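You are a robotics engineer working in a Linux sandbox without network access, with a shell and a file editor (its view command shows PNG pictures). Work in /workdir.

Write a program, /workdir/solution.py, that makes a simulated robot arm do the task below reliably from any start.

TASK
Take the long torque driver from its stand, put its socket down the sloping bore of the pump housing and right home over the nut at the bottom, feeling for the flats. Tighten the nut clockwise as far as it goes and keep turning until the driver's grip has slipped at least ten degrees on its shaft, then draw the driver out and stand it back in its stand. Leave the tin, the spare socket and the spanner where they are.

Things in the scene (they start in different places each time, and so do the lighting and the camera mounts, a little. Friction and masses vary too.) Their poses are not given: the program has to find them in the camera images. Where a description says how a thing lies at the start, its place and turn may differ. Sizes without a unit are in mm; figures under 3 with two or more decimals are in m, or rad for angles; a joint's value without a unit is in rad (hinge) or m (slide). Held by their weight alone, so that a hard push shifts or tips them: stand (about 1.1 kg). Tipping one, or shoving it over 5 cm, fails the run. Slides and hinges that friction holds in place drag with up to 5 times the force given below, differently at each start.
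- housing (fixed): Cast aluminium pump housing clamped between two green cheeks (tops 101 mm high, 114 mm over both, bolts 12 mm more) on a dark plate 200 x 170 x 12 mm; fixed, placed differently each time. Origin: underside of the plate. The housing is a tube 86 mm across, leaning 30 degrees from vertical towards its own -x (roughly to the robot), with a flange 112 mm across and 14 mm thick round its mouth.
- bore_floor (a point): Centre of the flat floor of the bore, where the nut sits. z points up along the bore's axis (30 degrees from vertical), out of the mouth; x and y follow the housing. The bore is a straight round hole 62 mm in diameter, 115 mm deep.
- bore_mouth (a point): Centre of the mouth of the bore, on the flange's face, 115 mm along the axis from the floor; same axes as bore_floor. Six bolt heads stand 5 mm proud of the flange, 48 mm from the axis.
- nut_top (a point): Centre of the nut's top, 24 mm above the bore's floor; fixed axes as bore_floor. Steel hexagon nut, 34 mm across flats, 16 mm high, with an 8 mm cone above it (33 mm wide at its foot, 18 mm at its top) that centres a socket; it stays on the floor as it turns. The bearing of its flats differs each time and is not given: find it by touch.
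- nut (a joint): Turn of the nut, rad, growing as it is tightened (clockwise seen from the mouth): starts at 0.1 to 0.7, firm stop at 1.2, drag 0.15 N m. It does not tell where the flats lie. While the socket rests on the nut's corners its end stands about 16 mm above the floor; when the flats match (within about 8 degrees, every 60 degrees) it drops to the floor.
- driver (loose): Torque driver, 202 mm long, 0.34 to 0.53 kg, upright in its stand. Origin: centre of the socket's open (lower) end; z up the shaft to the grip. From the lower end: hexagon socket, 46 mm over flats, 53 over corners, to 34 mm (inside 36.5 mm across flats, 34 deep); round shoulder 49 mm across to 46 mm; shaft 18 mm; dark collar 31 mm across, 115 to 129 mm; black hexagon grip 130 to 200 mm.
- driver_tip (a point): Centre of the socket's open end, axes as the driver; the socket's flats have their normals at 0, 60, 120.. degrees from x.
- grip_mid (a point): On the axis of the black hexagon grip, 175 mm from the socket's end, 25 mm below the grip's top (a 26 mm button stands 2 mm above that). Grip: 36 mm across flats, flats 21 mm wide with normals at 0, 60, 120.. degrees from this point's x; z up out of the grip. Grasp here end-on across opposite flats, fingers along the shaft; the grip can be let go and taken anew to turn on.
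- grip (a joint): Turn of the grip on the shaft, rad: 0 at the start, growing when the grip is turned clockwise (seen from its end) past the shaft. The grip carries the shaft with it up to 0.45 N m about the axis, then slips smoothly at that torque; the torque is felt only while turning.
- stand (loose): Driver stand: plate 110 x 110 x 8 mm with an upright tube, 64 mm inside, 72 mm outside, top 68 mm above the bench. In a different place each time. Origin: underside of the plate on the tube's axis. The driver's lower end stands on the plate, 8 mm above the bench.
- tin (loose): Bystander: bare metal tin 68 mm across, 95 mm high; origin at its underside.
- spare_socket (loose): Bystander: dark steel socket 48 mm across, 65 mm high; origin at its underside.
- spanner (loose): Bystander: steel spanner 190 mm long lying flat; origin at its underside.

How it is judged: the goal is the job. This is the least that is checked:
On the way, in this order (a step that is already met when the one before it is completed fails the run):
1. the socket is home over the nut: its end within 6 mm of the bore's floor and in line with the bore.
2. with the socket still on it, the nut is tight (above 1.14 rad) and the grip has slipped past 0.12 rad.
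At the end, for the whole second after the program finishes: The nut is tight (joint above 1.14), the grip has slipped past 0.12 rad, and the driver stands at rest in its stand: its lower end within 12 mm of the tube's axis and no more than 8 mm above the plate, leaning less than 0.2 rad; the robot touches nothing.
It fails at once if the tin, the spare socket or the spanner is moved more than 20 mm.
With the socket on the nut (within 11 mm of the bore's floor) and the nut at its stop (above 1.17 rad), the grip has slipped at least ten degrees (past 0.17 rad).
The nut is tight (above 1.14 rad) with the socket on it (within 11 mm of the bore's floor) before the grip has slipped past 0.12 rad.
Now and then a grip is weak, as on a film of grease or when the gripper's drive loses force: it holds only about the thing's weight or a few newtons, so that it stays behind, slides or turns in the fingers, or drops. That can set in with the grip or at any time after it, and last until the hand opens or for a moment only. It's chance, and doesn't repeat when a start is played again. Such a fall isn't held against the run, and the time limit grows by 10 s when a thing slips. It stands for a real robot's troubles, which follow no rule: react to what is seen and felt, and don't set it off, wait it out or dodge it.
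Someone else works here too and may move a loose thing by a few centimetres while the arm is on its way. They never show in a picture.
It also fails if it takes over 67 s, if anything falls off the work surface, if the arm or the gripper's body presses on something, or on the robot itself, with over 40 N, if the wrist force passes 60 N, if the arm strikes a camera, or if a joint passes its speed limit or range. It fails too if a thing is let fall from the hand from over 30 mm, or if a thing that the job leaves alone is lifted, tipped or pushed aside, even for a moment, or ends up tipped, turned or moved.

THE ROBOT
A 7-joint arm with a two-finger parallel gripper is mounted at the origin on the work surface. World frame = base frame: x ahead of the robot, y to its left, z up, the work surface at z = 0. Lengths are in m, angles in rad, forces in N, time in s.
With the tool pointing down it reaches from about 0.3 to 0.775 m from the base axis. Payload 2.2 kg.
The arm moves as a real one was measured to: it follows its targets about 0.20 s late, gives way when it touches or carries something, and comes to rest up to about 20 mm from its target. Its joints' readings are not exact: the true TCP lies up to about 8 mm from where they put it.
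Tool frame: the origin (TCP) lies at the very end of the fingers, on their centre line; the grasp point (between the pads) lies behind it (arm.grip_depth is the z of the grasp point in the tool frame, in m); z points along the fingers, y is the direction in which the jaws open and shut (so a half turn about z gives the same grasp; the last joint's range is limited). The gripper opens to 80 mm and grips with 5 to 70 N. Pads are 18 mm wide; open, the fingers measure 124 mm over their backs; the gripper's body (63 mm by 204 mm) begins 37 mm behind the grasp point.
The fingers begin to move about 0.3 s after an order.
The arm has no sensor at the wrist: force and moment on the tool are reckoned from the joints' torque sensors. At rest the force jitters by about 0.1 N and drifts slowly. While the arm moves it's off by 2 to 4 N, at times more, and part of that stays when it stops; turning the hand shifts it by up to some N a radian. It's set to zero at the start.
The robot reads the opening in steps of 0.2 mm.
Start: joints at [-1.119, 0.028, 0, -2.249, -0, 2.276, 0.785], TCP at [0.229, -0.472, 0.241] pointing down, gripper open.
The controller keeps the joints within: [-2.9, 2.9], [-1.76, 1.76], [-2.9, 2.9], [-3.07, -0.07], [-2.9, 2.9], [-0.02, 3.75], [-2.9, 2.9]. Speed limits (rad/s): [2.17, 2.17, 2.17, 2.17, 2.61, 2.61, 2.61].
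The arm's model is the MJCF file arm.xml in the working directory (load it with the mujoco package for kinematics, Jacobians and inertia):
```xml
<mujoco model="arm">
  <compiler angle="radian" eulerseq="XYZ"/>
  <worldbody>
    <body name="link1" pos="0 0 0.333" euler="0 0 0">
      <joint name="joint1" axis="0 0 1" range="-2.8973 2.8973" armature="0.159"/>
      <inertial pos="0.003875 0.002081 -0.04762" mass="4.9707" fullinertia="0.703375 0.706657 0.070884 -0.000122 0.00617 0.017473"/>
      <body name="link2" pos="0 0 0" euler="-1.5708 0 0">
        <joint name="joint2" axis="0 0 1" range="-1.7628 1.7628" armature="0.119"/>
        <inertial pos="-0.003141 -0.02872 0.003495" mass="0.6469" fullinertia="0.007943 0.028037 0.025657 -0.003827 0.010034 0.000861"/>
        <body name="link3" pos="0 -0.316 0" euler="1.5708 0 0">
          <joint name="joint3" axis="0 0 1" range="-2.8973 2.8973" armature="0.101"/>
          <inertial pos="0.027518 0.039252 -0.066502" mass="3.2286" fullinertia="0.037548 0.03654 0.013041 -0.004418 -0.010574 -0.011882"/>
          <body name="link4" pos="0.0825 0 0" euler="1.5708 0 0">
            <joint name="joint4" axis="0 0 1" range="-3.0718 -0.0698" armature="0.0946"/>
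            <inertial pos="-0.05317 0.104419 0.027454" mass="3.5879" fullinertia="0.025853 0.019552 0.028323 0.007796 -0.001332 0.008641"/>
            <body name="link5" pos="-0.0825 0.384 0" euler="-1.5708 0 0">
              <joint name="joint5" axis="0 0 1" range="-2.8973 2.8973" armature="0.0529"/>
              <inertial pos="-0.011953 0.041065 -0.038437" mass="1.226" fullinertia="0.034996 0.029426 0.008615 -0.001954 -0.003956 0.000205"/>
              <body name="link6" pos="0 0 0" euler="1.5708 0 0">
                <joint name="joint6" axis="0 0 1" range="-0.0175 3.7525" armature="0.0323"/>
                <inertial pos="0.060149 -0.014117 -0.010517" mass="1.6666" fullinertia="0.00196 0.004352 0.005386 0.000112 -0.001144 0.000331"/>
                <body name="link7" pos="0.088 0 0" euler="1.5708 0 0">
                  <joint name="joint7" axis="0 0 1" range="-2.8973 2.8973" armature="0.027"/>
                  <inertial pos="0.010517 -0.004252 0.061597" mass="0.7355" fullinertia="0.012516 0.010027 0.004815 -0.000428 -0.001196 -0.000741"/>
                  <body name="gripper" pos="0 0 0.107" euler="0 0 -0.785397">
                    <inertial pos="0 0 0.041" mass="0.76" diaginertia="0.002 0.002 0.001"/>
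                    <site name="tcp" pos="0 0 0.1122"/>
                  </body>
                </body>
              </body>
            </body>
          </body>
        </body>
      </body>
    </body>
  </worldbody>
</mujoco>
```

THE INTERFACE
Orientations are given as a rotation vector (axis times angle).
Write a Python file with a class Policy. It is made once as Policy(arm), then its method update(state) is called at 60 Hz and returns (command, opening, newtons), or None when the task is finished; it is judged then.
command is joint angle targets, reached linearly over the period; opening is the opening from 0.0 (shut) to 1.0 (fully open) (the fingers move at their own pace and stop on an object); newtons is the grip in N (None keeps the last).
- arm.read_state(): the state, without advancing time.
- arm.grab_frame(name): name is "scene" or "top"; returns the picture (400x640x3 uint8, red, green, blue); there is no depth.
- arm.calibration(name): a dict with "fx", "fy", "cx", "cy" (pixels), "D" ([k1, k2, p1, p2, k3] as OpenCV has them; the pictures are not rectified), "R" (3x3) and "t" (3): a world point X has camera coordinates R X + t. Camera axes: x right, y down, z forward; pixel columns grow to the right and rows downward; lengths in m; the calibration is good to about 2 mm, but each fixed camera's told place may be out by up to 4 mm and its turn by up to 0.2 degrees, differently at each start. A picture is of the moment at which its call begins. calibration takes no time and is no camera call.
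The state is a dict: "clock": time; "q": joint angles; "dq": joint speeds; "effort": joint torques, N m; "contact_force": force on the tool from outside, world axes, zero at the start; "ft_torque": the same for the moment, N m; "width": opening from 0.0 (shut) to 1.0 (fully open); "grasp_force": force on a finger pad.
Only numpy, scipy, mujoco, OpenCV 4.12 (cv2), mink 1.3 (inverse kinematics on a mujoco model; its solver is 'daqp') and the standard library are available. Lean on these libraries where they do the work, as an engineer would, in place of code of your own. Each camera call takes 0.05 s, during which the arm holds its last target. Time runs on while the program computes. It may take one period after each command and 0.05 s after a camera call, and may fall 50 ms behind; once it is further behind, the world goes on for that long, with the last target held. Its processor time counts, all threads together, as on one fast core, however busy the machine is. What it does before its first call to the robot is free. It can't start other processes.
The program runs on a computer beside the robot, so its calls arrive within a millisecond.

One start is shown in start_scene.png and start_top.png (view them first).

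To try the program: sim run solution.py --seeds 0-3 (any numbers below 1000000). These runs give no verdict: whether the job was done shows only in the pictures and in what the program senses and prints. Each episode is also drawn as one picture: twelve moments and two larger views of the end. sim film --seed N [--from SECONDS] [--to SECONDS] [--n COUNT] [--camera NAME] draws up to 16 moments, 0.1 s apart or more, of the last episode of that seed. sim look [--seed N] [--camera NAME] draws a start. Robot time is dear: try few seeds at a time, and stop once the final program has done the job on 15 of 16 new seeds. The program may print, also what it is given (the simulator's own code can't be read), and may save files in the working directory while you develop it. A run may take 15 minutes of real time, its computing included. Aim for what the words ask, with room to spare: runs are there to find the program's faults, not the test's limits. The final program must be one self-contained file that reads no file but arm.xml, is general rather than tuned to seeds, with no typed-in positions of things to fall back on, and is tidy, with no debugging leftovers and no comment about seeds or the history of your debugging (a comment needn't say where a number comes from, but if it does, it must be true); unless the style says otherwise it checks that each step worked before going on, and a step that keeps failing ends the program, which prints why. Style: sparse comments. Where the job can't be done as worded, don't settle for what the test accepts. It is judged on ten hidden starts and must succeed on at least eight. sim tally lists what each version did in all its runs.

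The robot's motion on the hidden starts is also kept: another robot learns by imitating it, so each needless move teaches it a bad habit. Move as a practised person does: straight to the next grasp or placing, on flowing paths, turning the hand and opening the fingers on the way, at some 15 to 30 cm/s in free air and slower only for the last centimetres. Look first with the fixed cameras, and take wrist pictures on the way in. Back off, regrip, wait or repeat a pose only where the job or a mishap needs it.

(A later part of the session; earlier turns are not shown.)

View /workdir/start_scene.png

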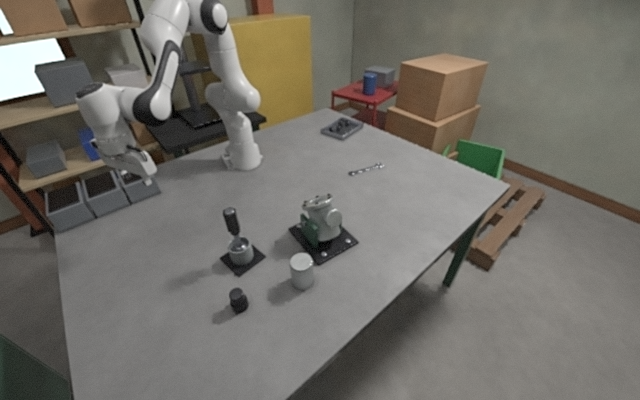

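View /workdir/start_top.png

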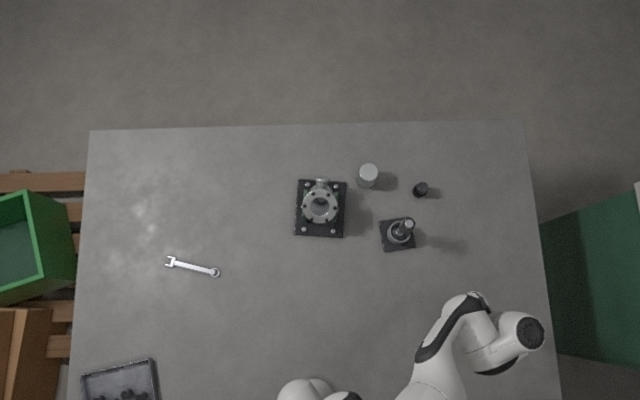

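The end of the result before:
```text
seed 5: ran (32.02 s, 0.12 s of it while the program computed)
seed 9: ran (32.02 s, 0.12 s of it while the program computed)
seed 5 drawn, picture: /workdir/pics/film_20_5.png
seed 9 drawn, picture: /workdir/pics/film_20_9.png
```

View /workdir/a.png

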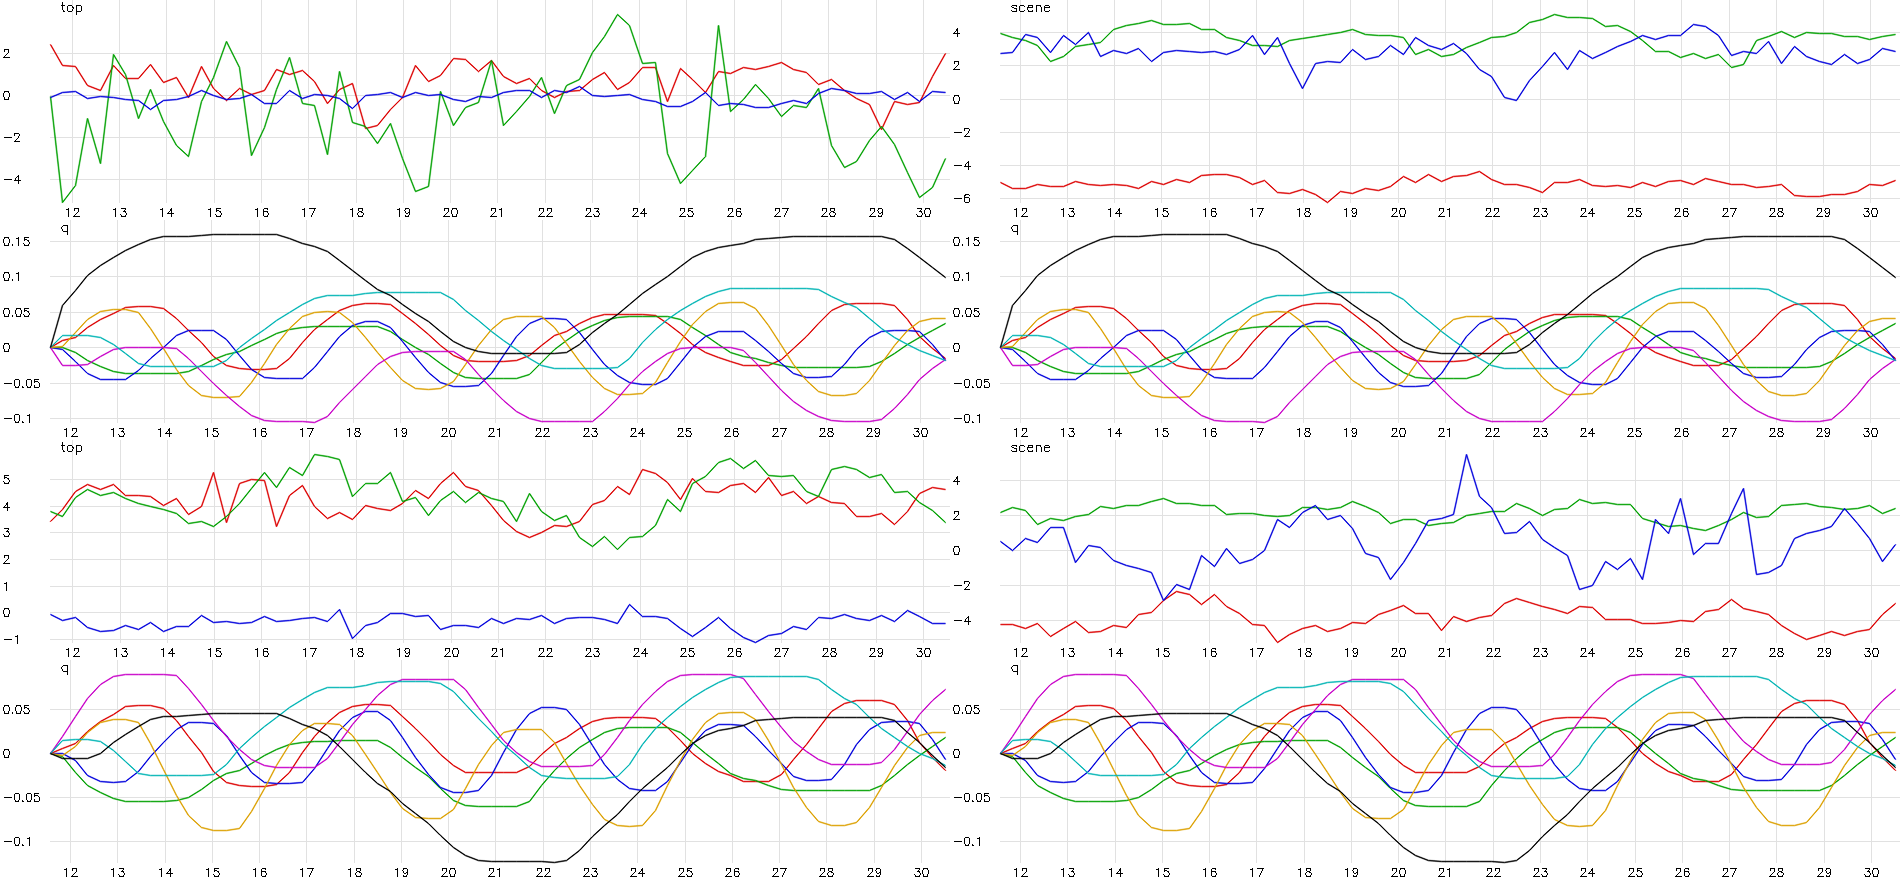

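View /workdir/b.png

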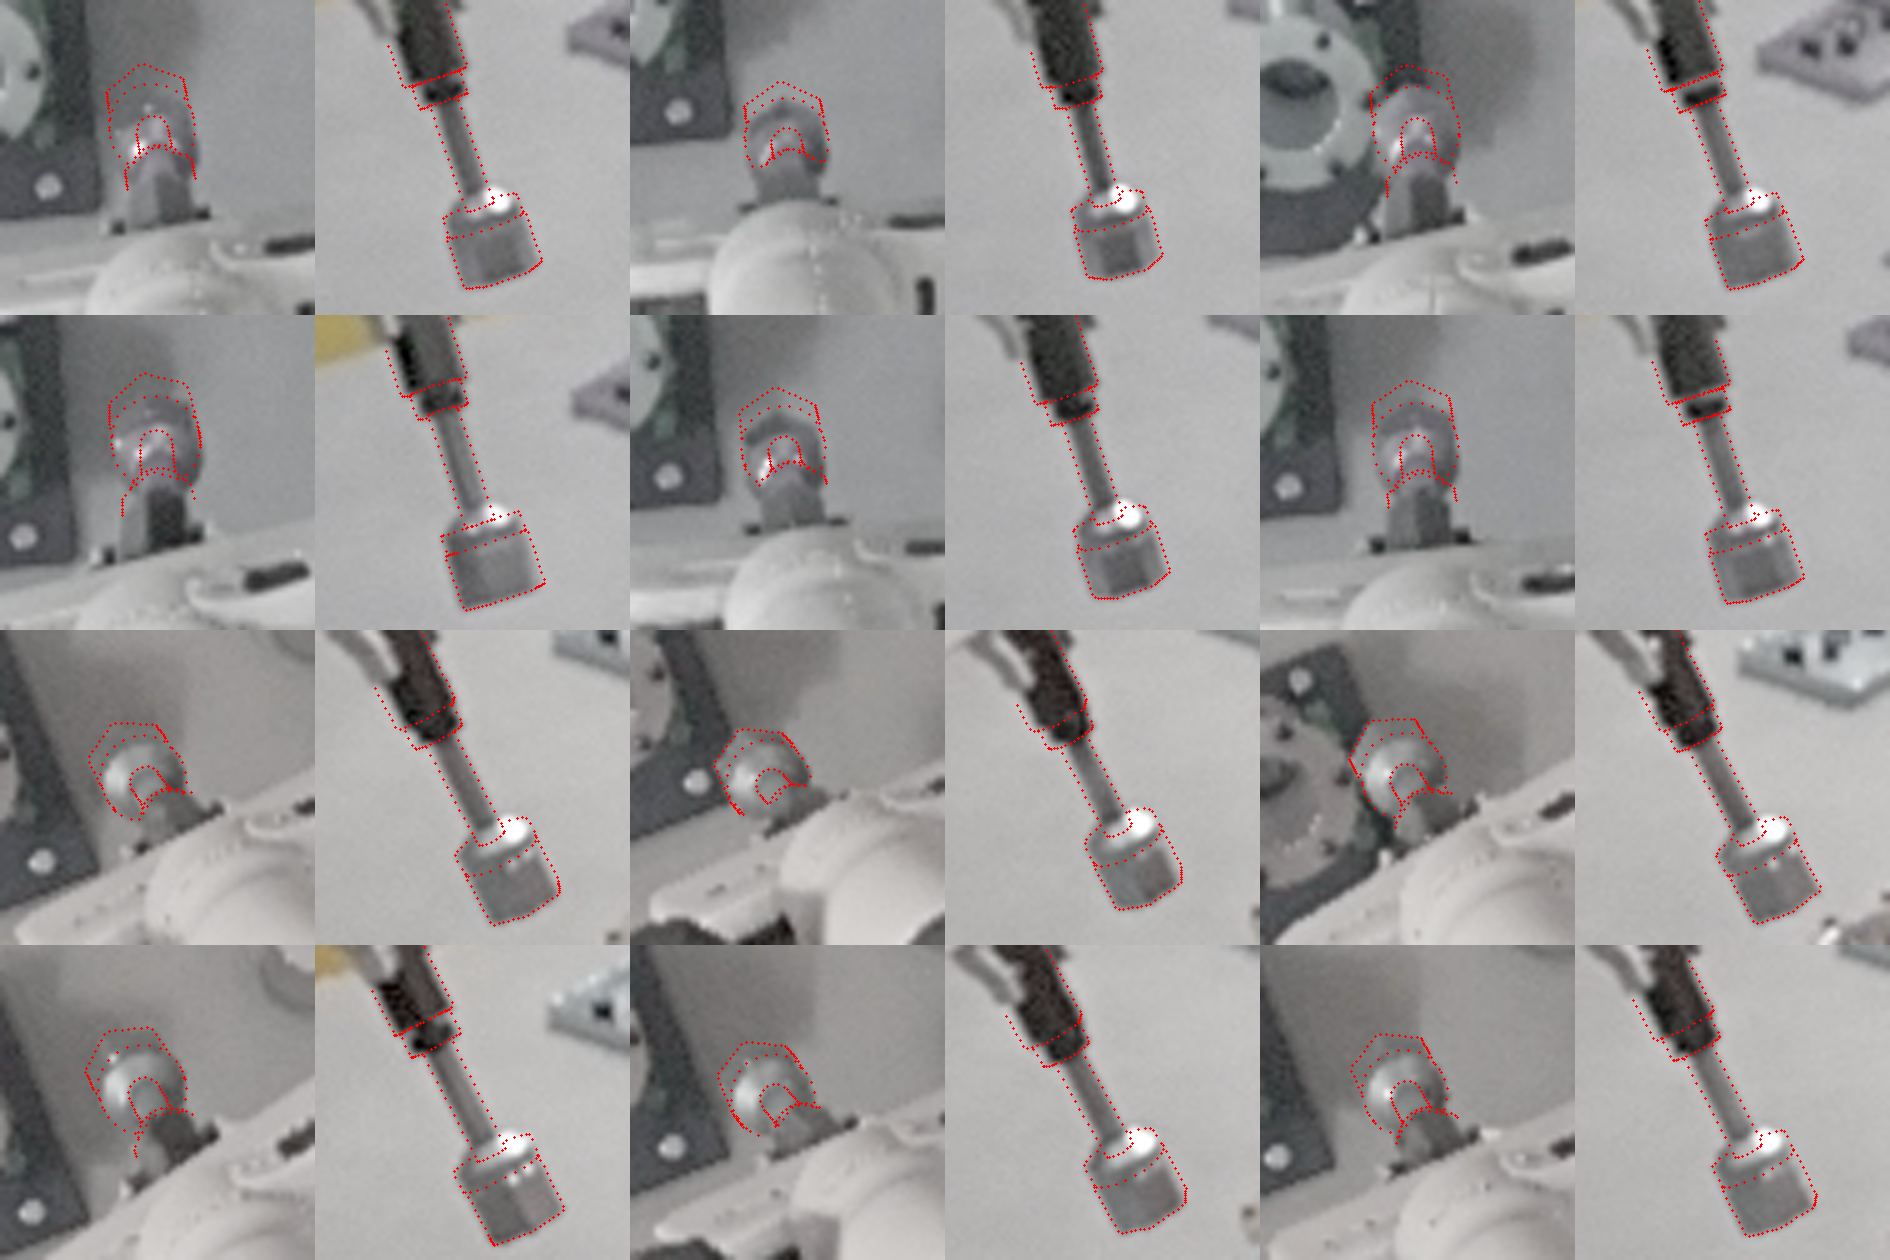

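```bash
cd /workdir; cp vis.py vis0.py; python - <<'E'
s=open('vis0.py').read()
def between(a,b,new):
    global s
    i=s.index(a);j=s.index(b,i);s=s[:i]+new+s[j:]
s='''"""Tighten the nut in the pump housing with the torque driver and put the driver back."""
from collections import deque

'''+s
s=s.replace('import BSpline','import BPoly').replace('SIXTH = np.pi / 3\n','DOWN = np.diag([1.0, -1.0, -1.0])\nSIXTH = np.pi / 3\ninv, norm = np.linalg.inv, np.linalg.norm\n').replace('\n\ninv, norm = np.linalg.inv, np.linalg.norm\n\n','''

def wrap(angle, period):
    return (angle + period / 2) % period - period / 2


def lean(R, axis):
    """Shortest turn, as a rotation vector, that brings R's z onto the axis."""
    return unit(np.cross(R[:3, 2], axis)) * np.arccos(np.clip(R[:3, 2] @ axis, -1, 1))


def nudge(T, twist):
    return pose(T[:3, 3] + twist[:3], rot(twist[3:]) @ T[:3, :3])

''')
between('PLATE_H =','STAND = ','''BORE_DEPTH = 0.115
STAND_FLOOR, STAND_RIM = 0.008, 0.068
GRIP_MID = 0.175
HOUSING = Shape(
    Prism(oblong(0.2, 0.17), 0, 0.012, dark=1, step=0.008),
    Prism(ring(0.086), -0.12, -0.014, MOUTH, step=0.01),
    Prism(ring(0.112, 48), -0.014, 0, MOUTH, ["top"], sides=False, step=0.008),
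    Prism(ring(0.062, 32), -0.001, 0, MOUTH, ["top"], sides=False, solid=False, dark=1),
    *[Prism(ring(0.010, 8), 0, 0.004, MOUTH @ flat(0, 0, a) @ pose((0.048, 0, 0)), ["top"],
            sides=False, solid=False, dark=1) for a in (np.arange(6) + 0.5) * SIXTH])
''')
s=s.replace('''solid=False, dark=-1))
''','''solid=False, dark=-1))
HAND = Shape(Prism(oblong(0.066, 0.21), -0.125, -0.044, step=1),
             Prism(ring(0.1, 8), -0.3, -0.11, step=1),
             *[Prism(oblong(0.026, 0.028), -0.046, 0.003, pose((0, y, 0)), step=1) for y in (-0.032, 0.032)])
''')
between('def sample(','    def project','''def sample(image, uv, method=cv2.INTER_CUBIC):
    return cv2.remap(image, uv.astype(np.float32), None, method, borderMode=cv2.BORDER_REPLICATE)


class View:
    """One picture with its camera. `shift` (pixels) takes up the error of the calibration,
    `blockers` are posed shapes that hide edges, and edges also found in `backdrop` are ignored."""

    def __init__(self, image, cal, shift=(0, 0)):
        self.grey = cv2.cvtColor(image.astype(np.float32), cv2.COLOR_RGB2GRAY)
        self.R, self.t, self.D = (np.asarray(cal[k], float) for k in "RtD")
        self.focal = np.array([cal["fx"], cal["fy"]])
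        self.centre = np.array([cal["cx"], cal["cy"]])
        self.eye = -self.R.T @ self.t
        self.shift = np.array(shift, float)
        self.blockers = []
        self.backdrop = None

''')
between('    def contrast','        offsets = np.arange(-1.5','''    def contrast(self, uv, n, dark, method=cv2.INTER_CUBIC):
        """Edge strength at uv[edge, trial] across the normals n[edge]; the wrong sign counts less."""
        def step(image):
            return sample(image, uv + 0.6 * n[:, None], method) - sample(image, uv - 0.6 * n[:, None], method)

        g = step(self.grey)
        size = abs(g) if self.backdrop is None else np.minimum(abs(g), abs(g - step(self.backdrop)))
        return size * np.where(g * dark[:, None] < 0, 0.25, 1.0)


def support(shape, T, views, moves=np.zeros((1, 3))):
    """How well the pictures show the shape's edges (0 to 1) at this pose, after each of the moves."""
    g = [np.zeros((10, len(moves)))]
    for v in views:
        p, n, dark = shape.seen(T, v)
        if len(p):
            X = apply(T, p)
            slide = v.project(X.mean(0) + moves) - v.project(X.mean(0))
            g.append(v.contrast(v.project(X)[:, None] + slide, n, dark, cv2.INTER_LINEAR))
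    g = np.concatenate(g) ** 2
    return np.mean(g / (g + 64), 0)


def search(shape, poses, moves, views):
    scores = np.array([support(shape, T, views, moves) for T in poses])
    i, j = np.unravel_index(scores.argmax(), scores.shape)
    return pose(moves[j]) @ poses[i]


def disc(radius, step):
    grid = np.mgrid[-radius:radius + 1e-6:step, -radius:radius + 1e-6:step, 0:1].reshape(3, -1).T
    return grid[norm(grid, axis=1) <= radius + 1e-6]


def fit(shape, start, views, basis, slack=0.0, reaches=(3, 2, 1.5, 1, 1)):
    """Pull a shape's edges onto those in the pictures. The pose changes by the twist basis @ u and
    each view shifts by slack * u, u being standard normal. Returns the pose, u and its covariance."""
    size = basis.shape[1]
    u = np.zeros(size + 2 * len(views))
    T = start
    for k, reach in enumerate(reaches):
        if k in (0, 2):
            seen = [shape.seen(T, v) for v in views]
        H, b = np.eye(len(u)), -u
''')
s=s.replace('''            g = v.contrast(uv, n, dark, offsets)
''','''            own = slice(size + 2 * j, size + 2 * j + 2)
            g = v.contrast(uv[:, None] + slack * u[own] + n[:, None] * offsets[:, None], n, dark)
''')
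between('            J = np.zeros((len(p), len(x)))','def find_plates','''            rate = ((v.project(X + 1e-4 * np.eye(3)[:, None]) - uv) * n).sum(2).T / 1e-4
            J = np.zeros((len(p), len(u)))
            J[:, :size] = np.c_[rate, np.cross(X - T[:3, 3], rate)] @ basis
            J[:, own] = slack * n
            H += J.T * merit[i] @ J
            b += J.T * merit[i] @ miss
        u = u + np.linalg.solve(H, b)
        T = nudge(start, basis @ u[:size])
    return T, u, inv(H)


''')
s=s.replace('ON_BENCH = (0.02, 0.02, 0, 0, 0, 0.2)\n\n\n','')
s=s.replace('def sample(','''ON_BENCH = np.diag([0.02, 0.02, 0, 0, 0, 0.2])
UPRIGHT = np.diag([0.005, 0.005, 0, 0, 0, 0])


def sample(''')
open('vis.py','w').write(s)
E
cat > servo.py <<'E'


# ---------------------------------------------------------------- arm

class Servo:
    """Turns hand poses into joint targets. The arm acts as springs and dampers at the joints and
    at the flange, with dry friction; the targets are offset to cancel these and the load."""

    JOINT_K, JOINT_D = np.diag([40, 30, 50, 25, 35, 25, 10]), np.diag([4, 6, 5, 5, 3, 2, 1])
    FLANGE_K, FLANGE_D = np.diag([400] * 3 + [15] * 3), np.diag([37] * 3 + [2] * 3)
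    FRICTION = np.array([0.85, 1.1, 0.58, 0.92, 0.87, 0.71, 0.40])
    DELAY, SMOOTHING, HAND_WEIGHT = 0.095, 22.0, 3.6

    def __init__(self, model, state):
        self.model = model
        self.plan, self.real = mink.Configuration(model), mink.Configuration(model)
        self.reach = mink.FrameTask("tcp", "site", 1.0, 0.5)
        self.elbow = mink.PostureTask(model, [0, 0, 0.02, 0, 0, 0, 0], gain=0.05)
        self.elbow.set_target(np.zeros(7))
        self.limits = [mink.ConfigurationLimit(model, min_distance_from_limits=0.08),
                       mink.VelocityLimit(model, {f"joint{i}": 1.7 for i in range(1, 8)})]
        self.joint_error, self.base_error = np.zeros(7), np.zeros(3)
        self.q, self.dq = np.array(state["q"]), np.zeros(7)
        self.bias = np.array([0, -0.3, -0.4, 0, 0, 0.1, 0])
        self.past = deque([(state["clock"], *self.q)], 12)
        self.plan.update(self.q)
        self.read(state)
        self.goal = self.hand
        self.yielding, self.push, self.load = False, np.zeros(3), 0.0

    def read(self, state):
        self.state = state
        self.real.update(state["q"] + self.joint_error)
        self.hand = pose(self.base_error) @ self.real.get_transform_frame_to_world("tcp", "site").as_matrix()
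        times, *joints = np.array(self.past).T
        self.error = [np.interp(state["clock"] - self.DELAY, times, q) for q in joints] - state["q"]

    def jacobian(self, point):
        """Of a point given in the hand's frame, in world axes."""
        J = np.zeros((6, 7))
        mujoco.mj_jac(self.model, self.real.data, J[:3], J[3:], apply(self.hand, point) - self.base_error,
                      self.model.body("gripper").id)
        return J

    def command(self, dt, load_centre):
        self.reach.set_target(mink.SE3.from_matrix(pose(-self.base_error) @ self.goal))
        self.plan.integrate_inplace(
            mink.solve_ik(self.plan, [self.reach, self.elbow], dt, "daqp", 1e-5, limits=self.limits), dt)
        steps = max(1, round(4 * dt / DT))
        for _ in range(steps):
            ddq = self.SMOOTHING ** 2 * (self.plan.q - self.joint_error - self.q) - 2 * self.SMOOTHING * self.dq
            self.dq += ddq * dt / steps
            self.q += self.dq * dt / steps
        self.past.append((self.state["clock"], *self.q))

        J = self.jacobian([0, 0, -0.1122])
        K = self.JOINT_K + J.T @ self.FLANGE_K @ J
        D = self.JOINT_D + J.T @ self.FLANGE_D @ J
        error = np.zeros(7) if self.yielding else self.error.clip(-0.01, 0.01)
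        self.bias = (self.bias + 1.5 * dt * K @ error).clip(-2, 2)
        torque = (self.real.get_inertia_matrix() @ ddq + D @ self.dq + self.bias + 0.4 * K @ error
                  + 0.85 * self.FRICTION * np.tanh(self.dq / 0.015 + error / 0.003)
                  + J[2] * self.HAND_WEIGHT + self.jacobian(load_centre)[:3].T @ (self.load * UP + self.push))
        low, high = self.model.jnt_range.T
        return (self.q + np.linalg.solve(K, torque)).clip(low + 0.03, high - 0.03)
E
cat > job.py <<'E'


def path(start, *legs):
    """Points a millimetre apart along Bezier legs, each given by its control points after the first."""
    points = np.array([start])
    for leg in legs:
        curve = BPoly(np.array([points[-1], *leg])[:, None], [0, 1])
        points = np.vstack([points, curve(np.linspace(0, 1, 400))])
    s = np.r_[0, norm(np.diff(points, axis=0), axis=1).cumsum()]
    even = np.linspace(0, s[-1] + 1e-4, max(int(s[-1] / 0.001), 30))
    return even, np.array([np.interp(even, s, x) for x in points.T]).T


def timetable(s, points, speeds):
    """Times along a path that keep within the speeds and within the acceleration limit."""
    accel = 0.8
    bend = norm(np.gradient(np.gradient(points, s, axis=0), s, axis=0), axis=1)
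    bend[-3:] = 0
    v2 = np.minimum(speeds ** 2, accel / (bend + 1e-6))
    v2 = np.minimum.accumulate(v2 - 2 * accel * s) + 2 * accel * s
    v2 = np.minimum.accumulate((v2 + 1.2 * accel * s)[::-1])[::-1] - 1.2 * accel * s
    v = np.sqrt(v2.clip(1e-10))
    return np.r_[0, (2 * np.diff(s) / (v[1:] + v[:-1])).cumsum()]


# ---------------------------------------------------------------- the job

class Mishap(Exception):
    """A step failed; the driver is to be taken anew."""


class GiveUp(Exception):
    """The job cannot go on."""


class Policy:
    def __init__(self, arm):
        model = mujoco.MjModel.from_xml_path("arm.xml")
        self.arm = arm
        self.state = arm.read_state()
        self.servo = Servo(model, self.state)
        self.proper_hold = pose((0, 0, GRIP_MID + arm.grip_depth), DOWN @ rot(UP * SIXTH / 2))
        self.hold = self.proper_hold
        # Covariance of the errors of the joints (7), of the base (3) and of the hold (4).
        self.doubt = np.diag([0.003] * 7 + [0.002] * 3 + [1] * 4) ** 2
        self.aim = self.driver
        self.opening, self.holding, self.tight = 1.0, False, False
        self.force, self.moment = np.zeros(3), np.zeros(3)
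        self.dt, self.speed = DT, 0.0
        self.first = {}
        self.job = self.run()

    def update(self, state):
        self.dt = float(np.clip(state["clock"] - self.state["clock"], DT, 0.07))
        self.state = state
        self.servo.read(state)
        self.force += 0.25 * (state["contact_force"] - self.force)
        self.moment += 0.2 * (state["ft_torque"] - self.moment)
        try:
            next(self.job)
        except StopIteration:
            return None
        except GiveUp as why:
            print(f"Giving up: {why}.")
            return None
        self.servo.goal = self.aim @ inv(self.hold)
        return self.servo.command(self.dt, apply(self.hold, [0, 0, 0.08])), self.opening, 70.0

    @property
    def driver(self):
        """Pose of the driver in the hand, or where the open hand would hold it."""
        return self.servo.hand @ self.hold

    @property
    def width(self):
        return 0.08 * self.state["width"]

    def height(self, seat):
        return apply(inv(seat), self.driver[:3, 3])[2]

    # ---- looking

    def look(self, name):
        shift = self.first[name].shift if name in self.first else (0, 0)
        view = View(self.arm.grab_frame(name), self.arm.calibration(name), shift)
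        view.blockers = [(HAND, self.servo.hand)]
        return view

    def survey(self):
        self.first = {name: self.look(name) for name in ("top", "scene")}
        views = list(self.first.values())

        def best(shape, size, z, yaws, count):
            plates = find_plates(views[0], size, z, np.radians(yaws), (0.2, -0.6), (0.9, 0.6), count)
            return max((fit(shape, T, views, ON_BENCH, 0.5)[0] for T in plates),
                       key=lambda T: support(shape, T, views)[0])

        self.housing = best(HOUSING, (0.2, 0.17), 0.012, np.arange(-48, 49, 6), 2)
        self.housing, u, _ = fit(HOUSING, self.housing, views, ON_BENCH, 1.0)
        views[0].shift, views[1].shift = u[6:8], u[8:10]
        self.bore = self.housing @ MOUTH @ pose(-BORE_DEPTH * UP)
        self.stand = best(STAND, (0.11, 0.11), STAND_FLOOR, np.arange(-45, 45, 7.5), 6)
        if min(support(HOUSING, self.housing, views), support(STAND, self.stand, views)) < 0.45:
            raise GiveUp("the housing or the stand is not to be seen")
        self.find_in_stand(views)

    def find_in_stand(self, views):
        for v in views:
            v.blockers.append((STAND, self.stand))
        T = search(DRIVER, [pose(self.stand[:3, 3] + STAND_FLOOR * UP)], disc(0.012, 0.002), views)
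        T = fit(DRIVER, T, views, UPRIGHT)[0]
        bearings = np.radians(np.arange(-30, 30, 4))
        misfit = sum(grip_misfit(v, self.stand, fit(DRIVER, T, [v], UPRIGHT)[0], bearings) for v in views)
        self.resting = T @ flat(0, 0, bearings[misfit.argmin()])
        return support(DRIVER, self.resting, views)[0]

    def watch_stand(self):
        """Follow the stand, and the driver if it is in it, should someone have moved them."""
        view = self.look("scene")
        view.blockers.append((DRIVER, self.driver if self.holding else self.resting))
        before = self.stand
        T = search(STAND, [before], disc(0.08, 0.005), [view])
        T = max((fit(STAND, S, [view], ON_BENCH)[0] for S in (before, T)), key=lambda S: support(STAND, S, [view])[0])
        self.stand = T
        view.blockers.pop()
        if not self.holding and norm((T - before)[:3, 3]) > 0.004:
            self.find_in_stand([view])

    def error_basis(self):
        """Twist of the held driver, about its tip, for a unit of each error in `doubt`."""
        R, lever = self.servo.hand[:3, :3], self.driver[:3, 3] - self.servo.hand[:3, 3]
        return np.c_[self.servo.jacobian(self.hold[:3, 3]), np.eye(6, 3), np.eye(6, 3) @ R,
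                     np.r_[np.cross(R[:, 1], lever), R[:, 1]]]

    def correct(self, errors):
        self.servo.joint_error += errors[:7]
        self.servo.base_error += errors[7:10]
        self.hold = pose(errors[10:13], rot((0, errors[13], 0))) @ self.hold
        self.servo.read(self.state)

    def watch_driver(self, name="scene"):
        """Refine the arm's and the hold's errors from a picture of the driver in the hand."""
        view = self.look(name)
        view.blockers += [(HOUSING, self.housing), (STAND, self.stand)]
        if norm((self.driver - self.start)[:2, 3]) > 0.08:
            view.backdrop = self.first[name].grey
        root = np.linalg.cholesky(self.doubt + np.diag([0.0004] * 7 + [0.0002] * 6 + [0.002]) ** 2)
        T, u, cov = fit(DRIVER, self.driver, [view], self.error_basis() @ root,
                        0.2 if name == "scene" else 0.5, (2, 1.5, 1, 0.8))
        self.correct(root @ u[:-2])
        self.doubt = root @ cov[:-2, :-2] @ root.T
        return support(DRIVER, T, [view])[0]

    # ---- moving

    def tick(self):
        yield
        if self.holding and self.width < 0.03:
            raise Mishap("the driver slid out of the fingers")

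    def wait(self, seconds, until=lambda: False):
        end = self.state["clock"] + seconds
        while self.state["clock"] < end and not until():
            yield from self.tick()
        return until()

    def travel(self, legs, R=None, speed=0.3, arrive=0.0, steady=(0, 0), looks=(), target=None, stop=None):
        """Take `aim` along Bezier legs, turning to R except over the `steady` first and last lengths.
        `looks` are (distance to go, action) pairs; the path shifts as the point target() does.
        Returns True if stop() cut it short."""
        s, points = path(self.aim[:3, 3], *legs)
        R0 = self.aim[:3, :3]
        turn = np.zeros(3) if R is None else rotvec(R @ R0.T)
        share = np.interp(s, [min(steady[0], 0.4 * s[-1]), max(s[-1] - steady[1], 0.6 * s[-1])], [0, 1])
        share = share ** 2 * (3 - 2 * share)
        speeds = np.minimum(speed, 1.4 / (norm(turn) * np.gradient(share, s) + 1e-6))
        speeds[0], speeds[-1] = self.speed, arrive
        times = timetable(s, points, speeds)
        looks, origin, shift = list(looks), target() if target else 0, np.zeros(3)
        t, behind, self.speed = 0.0, 0.0, 0.0
        while t < times[-1] or behind > 0.002:
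            if target:
                shift += limit(target() - origin - shift, 0.12 * self.dt)
                behind = norm(target() - origin - shift)
            t += self.dt * (0.2 if behind > 0.004 and times[-1] - t < 0.3 + behind / 0.12 else 1)
            *p, k, done = (np.interp(t, times, x) for x in (*points.T, share, s))
            self.aim = pose(p + shift, rot(k * turn) @ R0)
            yield from self.tick()
            if stop and stop():
                return True
            if looks and s[-1] - done <= looks[0][0]:
                looks.pop(0)[1]()
        self.speed = arrive
        return False

    def in_line(self, seat, spin=0.0):
        """The present orientation, stood on the seat's axis and turned anticlockwise about it."""
        return rot(spin * seat[:3, 2]) @ rot(lean(self.aim, seat[:3, 2])) @ self.aim[:3, :3]

    def resistance(self, direction, newtons):
        """A test for whether something has begun to oppose a move in the direction."""
        zero = self.force.copy()

        def test():
            lag = self.servo.jacobian(np.zeros(3))[:3] @ self.servo.error @ direction
            return (zero - self.force) @ direction > newtons and lag > 0.0015 or lag > 0.012
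        return test

    # ---- steps

    def take(self):
        target = self.resting
        here = (inv(target) @ self.aim)
        yaw = np.arctan2(here[1, 0], here[0, 0])
        bearing = np.arctan2(target[1, 3], target[0, 3]) - np.arctan2(self.aim[1, 3], self.aim[0, 3])
        R = target[:3, :3] @ rot(UP * SIXTH * round((yaw + bearing + 0.1) / SIXTH))
        p = target[:3, 3]
        yield from self.travel([[p + 0.11 * UP, p + 0.05 * UP]], R, arrive=0.1, steady=(0, 0.01),
                               looks=[(0.16, self.watch_stand), (0.015, self.watch_stand)],
                               target=lambda: self.resting[:3, 3])
        here = inv(self.resting) @ self.aim
        R = self.in_line(self.resting, -wrap(np.arctan2(here[1, 0], here[0, 0]), SIXTH))
        if (yield from self.travel([[self.resting[:3, 3]]], R, 0.1, stop=self.resistance(-UP, 6))):
            raise Mishap("the fingers met something on the way to the grip")
        self.opening = 0.0
        yield from self.wait(1.5, lambda: self.width < 0.05)
        self.servo.yielding = True
        yield from self.wait(0.6, lambda: self.state["grasp_force"] > 50 and self.width < 0.0375)
        if not 0.034 < self.width < 0.038:
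            raise Mishap("the fingers did not close on the grip's flats")
        self.holding = True
        self.doubt[10:], self.doubt[:, 10:] = 0, 0
        self.doubt[10:, 10:] = np.diag([0.008, 0.0003, 0.008, 0.01]) ** 2
        axes = self.servo.hand[:3, [0, 2]].T
        B = axes @ self.error_basis()[:3]
        gain = self.doubt @ B.T @ inv(B @ self.doubt @ B.T + np.diag([0.002, 0.001]) ** 2)
        self.correct(gain @ axes @ (self.resting - self.driver)[:3, 3])
        self.doubt -= gain @ B @ self.doubt

    def carry_to_bore(self):
        p, axis = self.aim[:3, 3], self.bore[:3, 2]
        mouth = apply(self.bore, BORE_DEPTH * UP)
        self.servo.load = 4.3
        yield from self.travel([[(*p[:2], STAND_RIM + 0.015)]], arrive=0.22, looks=[(0.04, self.watch_driver)])
        self.servo.yielding = False
        # With the hand crosswise the top camera can see the driver past it.
        R = self.bore[:3, :3] @ rot(0.3 * UP) @ DOWN @ self.proper_hold[:3, :3]
        from_top = lambda: self.watch_driver("top")
        yield from self.travel([[(*p[:2], mouth[2] + 0.1), mouth + 0.1 * axis, mouth + 0.015 * axis]], R,
                               arrive=0.04, steady=(0, 0.04),
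                               looks=[(0.17, self.watch_driver), (0.12, from_top), (0.06, from_top),
                                      (0.025, self.watch_driver)])

    def enter(self, seat, rim):
        """Pass the socket through a rim; if it catches, look again and try around the spot."""
        axis = seat[:3, 2]
        for x, y in [(0, 0), (0, 0), *ring(0.008, 6)[[0, 3, 1, 4, 2, 5]]]:
            if self.speed == 0:
                yield from self.travel([[apply(seat, (x, y, rim + 0.008))]], speed=0.06)
                yield from self.wait(0.25)
                self.watch_driver()
            if not (yield from self.travel([[apply(seat, (x, y, rim - 0.018))]], speed=0.05, arrive=0.05,
                                           stop=self.resistance(-axis, 5))):
                return
            print("The socket caught on the rim.")
        raise GiveUp("the socket keeps catching on the rim")

    def seat(self):
        """Lower the socket to the nut, turn until the flats match and let it sink to the floor."""
        axis = self.bore[:3, 2]
        self.servo.yielding = True
        wind_back = np.clip(self.state["q"][6] + 0.15, 0, 1.2)
        yield from self.travel([[apply(self.bore, 0.03 * UP)]], self.in_line(self.bore, wind_back), 0.12, 0.05)
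        yield from self.travel([[apply(self.bore, 0.014 * UP)]], speed=0.05)
        yield from self.press(0.0, 0.3)
        rest, turned = self.height(self.bore), 0.0
        while self.height(self.bore) > min(max(rest - 0.003, 0.009), 0.014):
            if turned > 1.5:
                raise GiveUp("the socket finds no flats")
            turned += 0.6 * self.dt
            yield from self.press(0.6)
        end = self.state["clock"] + 2
        while self.height(self.bore) > 0.004:
            if self.state["clock"] > end:
                raise GiveUp("the socket does not go home")
            yield from self.press(0.0)

    def press(self, rate, seconds=0.0):
        """Bear on the driver along the bore while turning it clockwise."""
        axis, end = self.bore[:3, 2], self.state["clock"] + seconds
        while True:
            self.servo.push += limit(-8 * axis - self.servo.push, 40 * self.dt)
            sink = np.clip(apply(inv(self.bore), self.aim[:3, 3])[2] - self.height(self.bore) + 0.003, 0, 0.001)
            self.aim = nudge(self.aim, -np.r_[sink * axis, rate * self.dt * axis])
            yield from self.tick()
            if self.state["clock"] >= end:
                return

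    def tighten(self):
        yield from self.press(0.9, 2.1)
        self.watch_driver()
        self.tight = True

    def carry_to_stand(self):
        axis, mouth = self.bore[:3, 2], apply(self.bore, BORE_DEPTH * UP)
        self.servo.push = np.zeros(3)
        self.aim = nudge(self.aim, np.r_[0, 0, 0, 0.07 * axis])
        yield from self.wait(0.15)
        if (yield from self.travel([[mouth + 0.015 * axis]], speed=0.16, arrive=0.16, stop=self.resistance(axis, 30))):
            raise GiveUp("the driver sticks in the bore")
        self.servo.yielding = False
        rim = self.stand[:3, 3] + STAND_RIM * UP
        yield from self.travel([[mouth + 0.1 * axis, (*rim[:2], mouth[2] + 0.1), rim + 0.018 * UP]],
                               self.in_line(self.stand), arrive=0.05, steady=(0.02, 0.05),
                               looks=[(0.2, self.watch_stand), (0.12, self.watch_driver), (0.05, self.watch_driver),
                                      (0.02, self.watch_stand)], target=lambda: self.stand[:3, 3])

    def put_down(self):
        self.servo.yielding = True
        touch = self.resistance(-UP, 4)
        if not (yield from self.travel([[apply(self.stand, 0.02 * UP)]], speed=0.1, arrive=0.04, stop=touch)):
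            yield from self.travel([[apply(self.stand, -0.006 * UP)]], speed=0.04, stop=touch)
        yield from self.wait(0.4, touch)
        if self.height(self.stand) > STAND_FLOOR + 0.008:
            raise GiveUp("the driver does not reach the stand's plate")
        self.aim = pose(UP * (self.driver - self.aim)[2, 3]) @ self.aim
        self.holding, self.opening, self.servo.load = False, 1.0, 0.0
        yield from self.wait(1.5, lambda: self.width > 0.055)
        yield from self.travel([[self.aim[:3, 3] + 0.07 * UP]], speed=0.2)
        yield from self.wait(0.15)
        if self.find_in_stand([self.look("scene")]) < 0.4:
            raise Mishap("the driver is not standing in its stand")

    def run(self):
        self.survey()
        self.start = self.resting
        try:
            yield from self.take()
            yield from self.carry_to_bore()
            yield from self.enter(self.bore, BORE_DEPTH)
            yield from self.seat()
            yield from self.tighten()
            yield from self.carry_to_stand()
            yield from self.enter(self.stand, STAND_RIM)
            yield from self.put_down()
            print("Done.")
        except Mishap as why:
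            raise GiveUp(why)
E
cat > dbg.py <<'E'


import pickle,time,inspect,traceback
np.set_printoptions(precision=1,suppress=True,linewidth=200)
Base=Policy
class Policy(Base):
    def __init__(s,arm):
        s.L=[];s.pics=[];s.marks=[];s.notes=[];super().__init__(arm)
    def look(s,name):
        v=super().look(name);s.pics.append(dict(t=s.state['clock'],name=name,im=v.grey.round().astype('u1'),cal=s.arm.calibration(name),hand=s.servo.hand,driver=s.driver,shift=v.shift));return v
    def fault(s,r): return r
    def update(s,st):
        try:r=super().update(st)
        except Exception: traceback.print_exc();r=None
        if r is None:
            f='data/r_%d.pkl'%time.time_ns();print('FILE',f,' '.join('%s@%.1f'%(n,t) for t,n in s.marks))
            pickle.dump(dict(L=s.L,pics=s.pics[:200],marks=s.marks,notes=s.notes,bore=s.bore,stand=s.stand,housing=s.housing),open(f,'wb'));return
        r=s.fault(r)
        s.L.append(dict(st,cmd=r[0],aim=s.aim,driver=s.driver,err=s.servo.jacobian(s.hold[:3,3]*s.holding)@s.servo.error,holding=s.holding));return r
def _w(n,f):
    if inspect.isgeneratorfunction(f):
        def g(s,*a,**k):
            s.marks.append((s.state['clock'],n));return (yield from f(s,*a,**k))
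    else:
        def g(s,*a,**k):
            D,S=s.driver,s.stand;r=f(s,*a,**k)
            s.pics[-1].update(after=s.driver if s.holding else s.resting,stand=s.stand)
            s.notes.append(f"{s.state['clock']:.2f} {n} {s.pics[-1]['name']} d{(s.driver-D)[:3,3]*1e3} st{(s.stand-S)[:3,3]*1e3} hold{(s.hold-s.proper_hold)[:3,3]*1e3} {np.round(r,2) if np.isscalar(r) else ''}");return r
    return g
for n,f in list(vars(Base).items()):
    if n.startswith(('watch_','find_')) or inspect.isgeneratorfunction(f) and n not in('tick','wait','travel','press','run'): setattr(Policy,n,_w(n,f))
E
cat > go.sh <<'E'
cat vis.py servo.py job.py > solution.py; cat solution.py dbg.py $2 > dev.py
sim run dev.py --seeds $1 > r.log; python ren.py r.log r; grep -v 'drawn\|printed:' r.log | sed 's/peaks.*limit)://; s/FILE [^ ]*//'
E
cat > pl.py <<'E'
from vis import *;from tools import *;import sys
C=[]
for s in sys.argv[1:]:
    d=pickle.load(open(f'data/r{s}.pkl','rb'));L={k:np.array([l[k] for l in d['L']]) for k in d['L'][0]};t=L['clock'];B=d['bore'];print(s,*d['notes'],sep='\n  ')
    p=apply(inv(B),L['driver'][:,:3,3])*1e3;P=lambda Y,n:plot(t,Y,n,marks=d['marks'])
    C.append([P((L['err'][:,:3]*1e3).clip(-12,12),'err'),P(p.clip(-8,25),'tip in bore'),P(np.degrees(L['driver'][:,:3,2]@B[:3,:2]).clip(-4,4),'tilt'),P(L['contact_force']@B[:3,:3],'F bore'),P((L['ft_torque']*L['driver'][:,:3,2]).sum(1),'Mz'),P(L['dq'],'dq'),P(L['q'][:,6],'q7'),P(np.c_[L['width']*80,L['grasp_force']],'w')])
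mosaic([x for p in zip(*C) for x in p],'a.png',2)
E
sh go.sh 0,2; python pl.py 0 2
```

View /workdir/a.png

```text
seed 0: ran (13.45 s, 0.22 s of it while the program computed)
   {'wrist_N': 31.06, 'joint_speed': 0.5}
    Giving up: the driver sticks in the bore.
     take@0.0 carry_to_bore@3.6 enter@5.6 seat@6.2 tighten@9.5 carry_to_stand@11.6
seed 2: ran (13.53 s, 0.2 s of it while the program computed)
   {'wrist_N': 50.54, 'joint_speed': 0.82}
    The socket caught on the rim.
    Giving up: the driver sticks in the bore.
     take@0.0 carry_to_bore@3.5 enter@5.5 seat@6.6 tighten@9.6 carry_to_stand@11.7
2 run
0
  0.00 find_in_stand scene d[0. 0. 0.] st[0. 0. 0.] hold[0. 0. 0.] 0.69
  1.48 watch_stand scene d[0. 0. 0.] st[ 0.6 -0.7  0. ] hold[0. 0. 0.] 
  2.05 watch_stand scene d[0. 0. 0.] st[-0.1  0.2  0. ] hold[0. 0. 0.] 
  3.90 watch_driver scene d[-1.1  1.3  0.4] st[0. 0. 0.] hold[-1.3 -0.  -0.7] 0.68
  4.78 watch_driver scene d[1.  1.6 1.5] st[0. 0. 0.] hold[ 1.9 -0.1 -2.4] 0.75
  4.95 watch_driver top d[0. 0. 0.] st[0. 0. 0.] hold[ 1.9 -0.1 -2.4] 0.0
  5.15 watch_driver top d[0.2 0.1 0.1] st[0. 0. 0.] hold[ 2.  -0.1 -2.3] 0.49
  5.33 watch_driver scene d[-0.5  0.5  0.5] st[0. 0. 0.] hold[ 2.7 -0.1 -3.2] 0.72
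  11.63 watch_driver scene d[-1.  -1.6 -0.6] st[0. 0. 0.] hold[ 3.9  0.  -3.7] 0.62
2
  0.00 find_in_stand scene d[0. 0. 0.] st[0. 0. 0.] hold[0. 0. 0.] 0.63
  1.37 watch_stand scene d[0. 0. 0.] st[ 0.6 -0.4  0. ] hold[0. 0. 0.] 
  1.93 watch_stand scene d[0. 0. 0.] st[0.1 0.1 0. ] hold[0. 0. 0.] 
  3.78 watch_driver scene d[0.1 3.  0.5] st[0. 0. 0.] hold[-1.  -0.  -0.9] 0.66
  4.73 watch_driver scene d[-1.1 -1.  -0.5] st[0. 0. 0.] hold[-2.7 -0.  -0.7] 0.66
  4.90 watch_driver top d[-0.4 -0.3 -0.2] st[0. 0. 0.] hold[-3.1  0.  -0.9] 0.47
  5.12 watch_driver top d[-0.6 -0.4 -0.4] st[0. 0. 0.] hold[-3.6  0.  -1.3] 0.45
  5.28 watch_driver scene d[-0.8 -0.3  0.1] st[0. 0. 0.] hold[-3.4  0.1 -2.2] 0.63
  6.02 watch_driver scene d[-0.3 -0.2 -0.1] st[0. 0. 0.] hold[-3.4  0.1 -2.5] 0.53
  11.72 watch_driver scene d[-0.  -1.3 -0.4] st[0. 0. 0.] hold[-2.7  0.1 -2.5] 0.62
```

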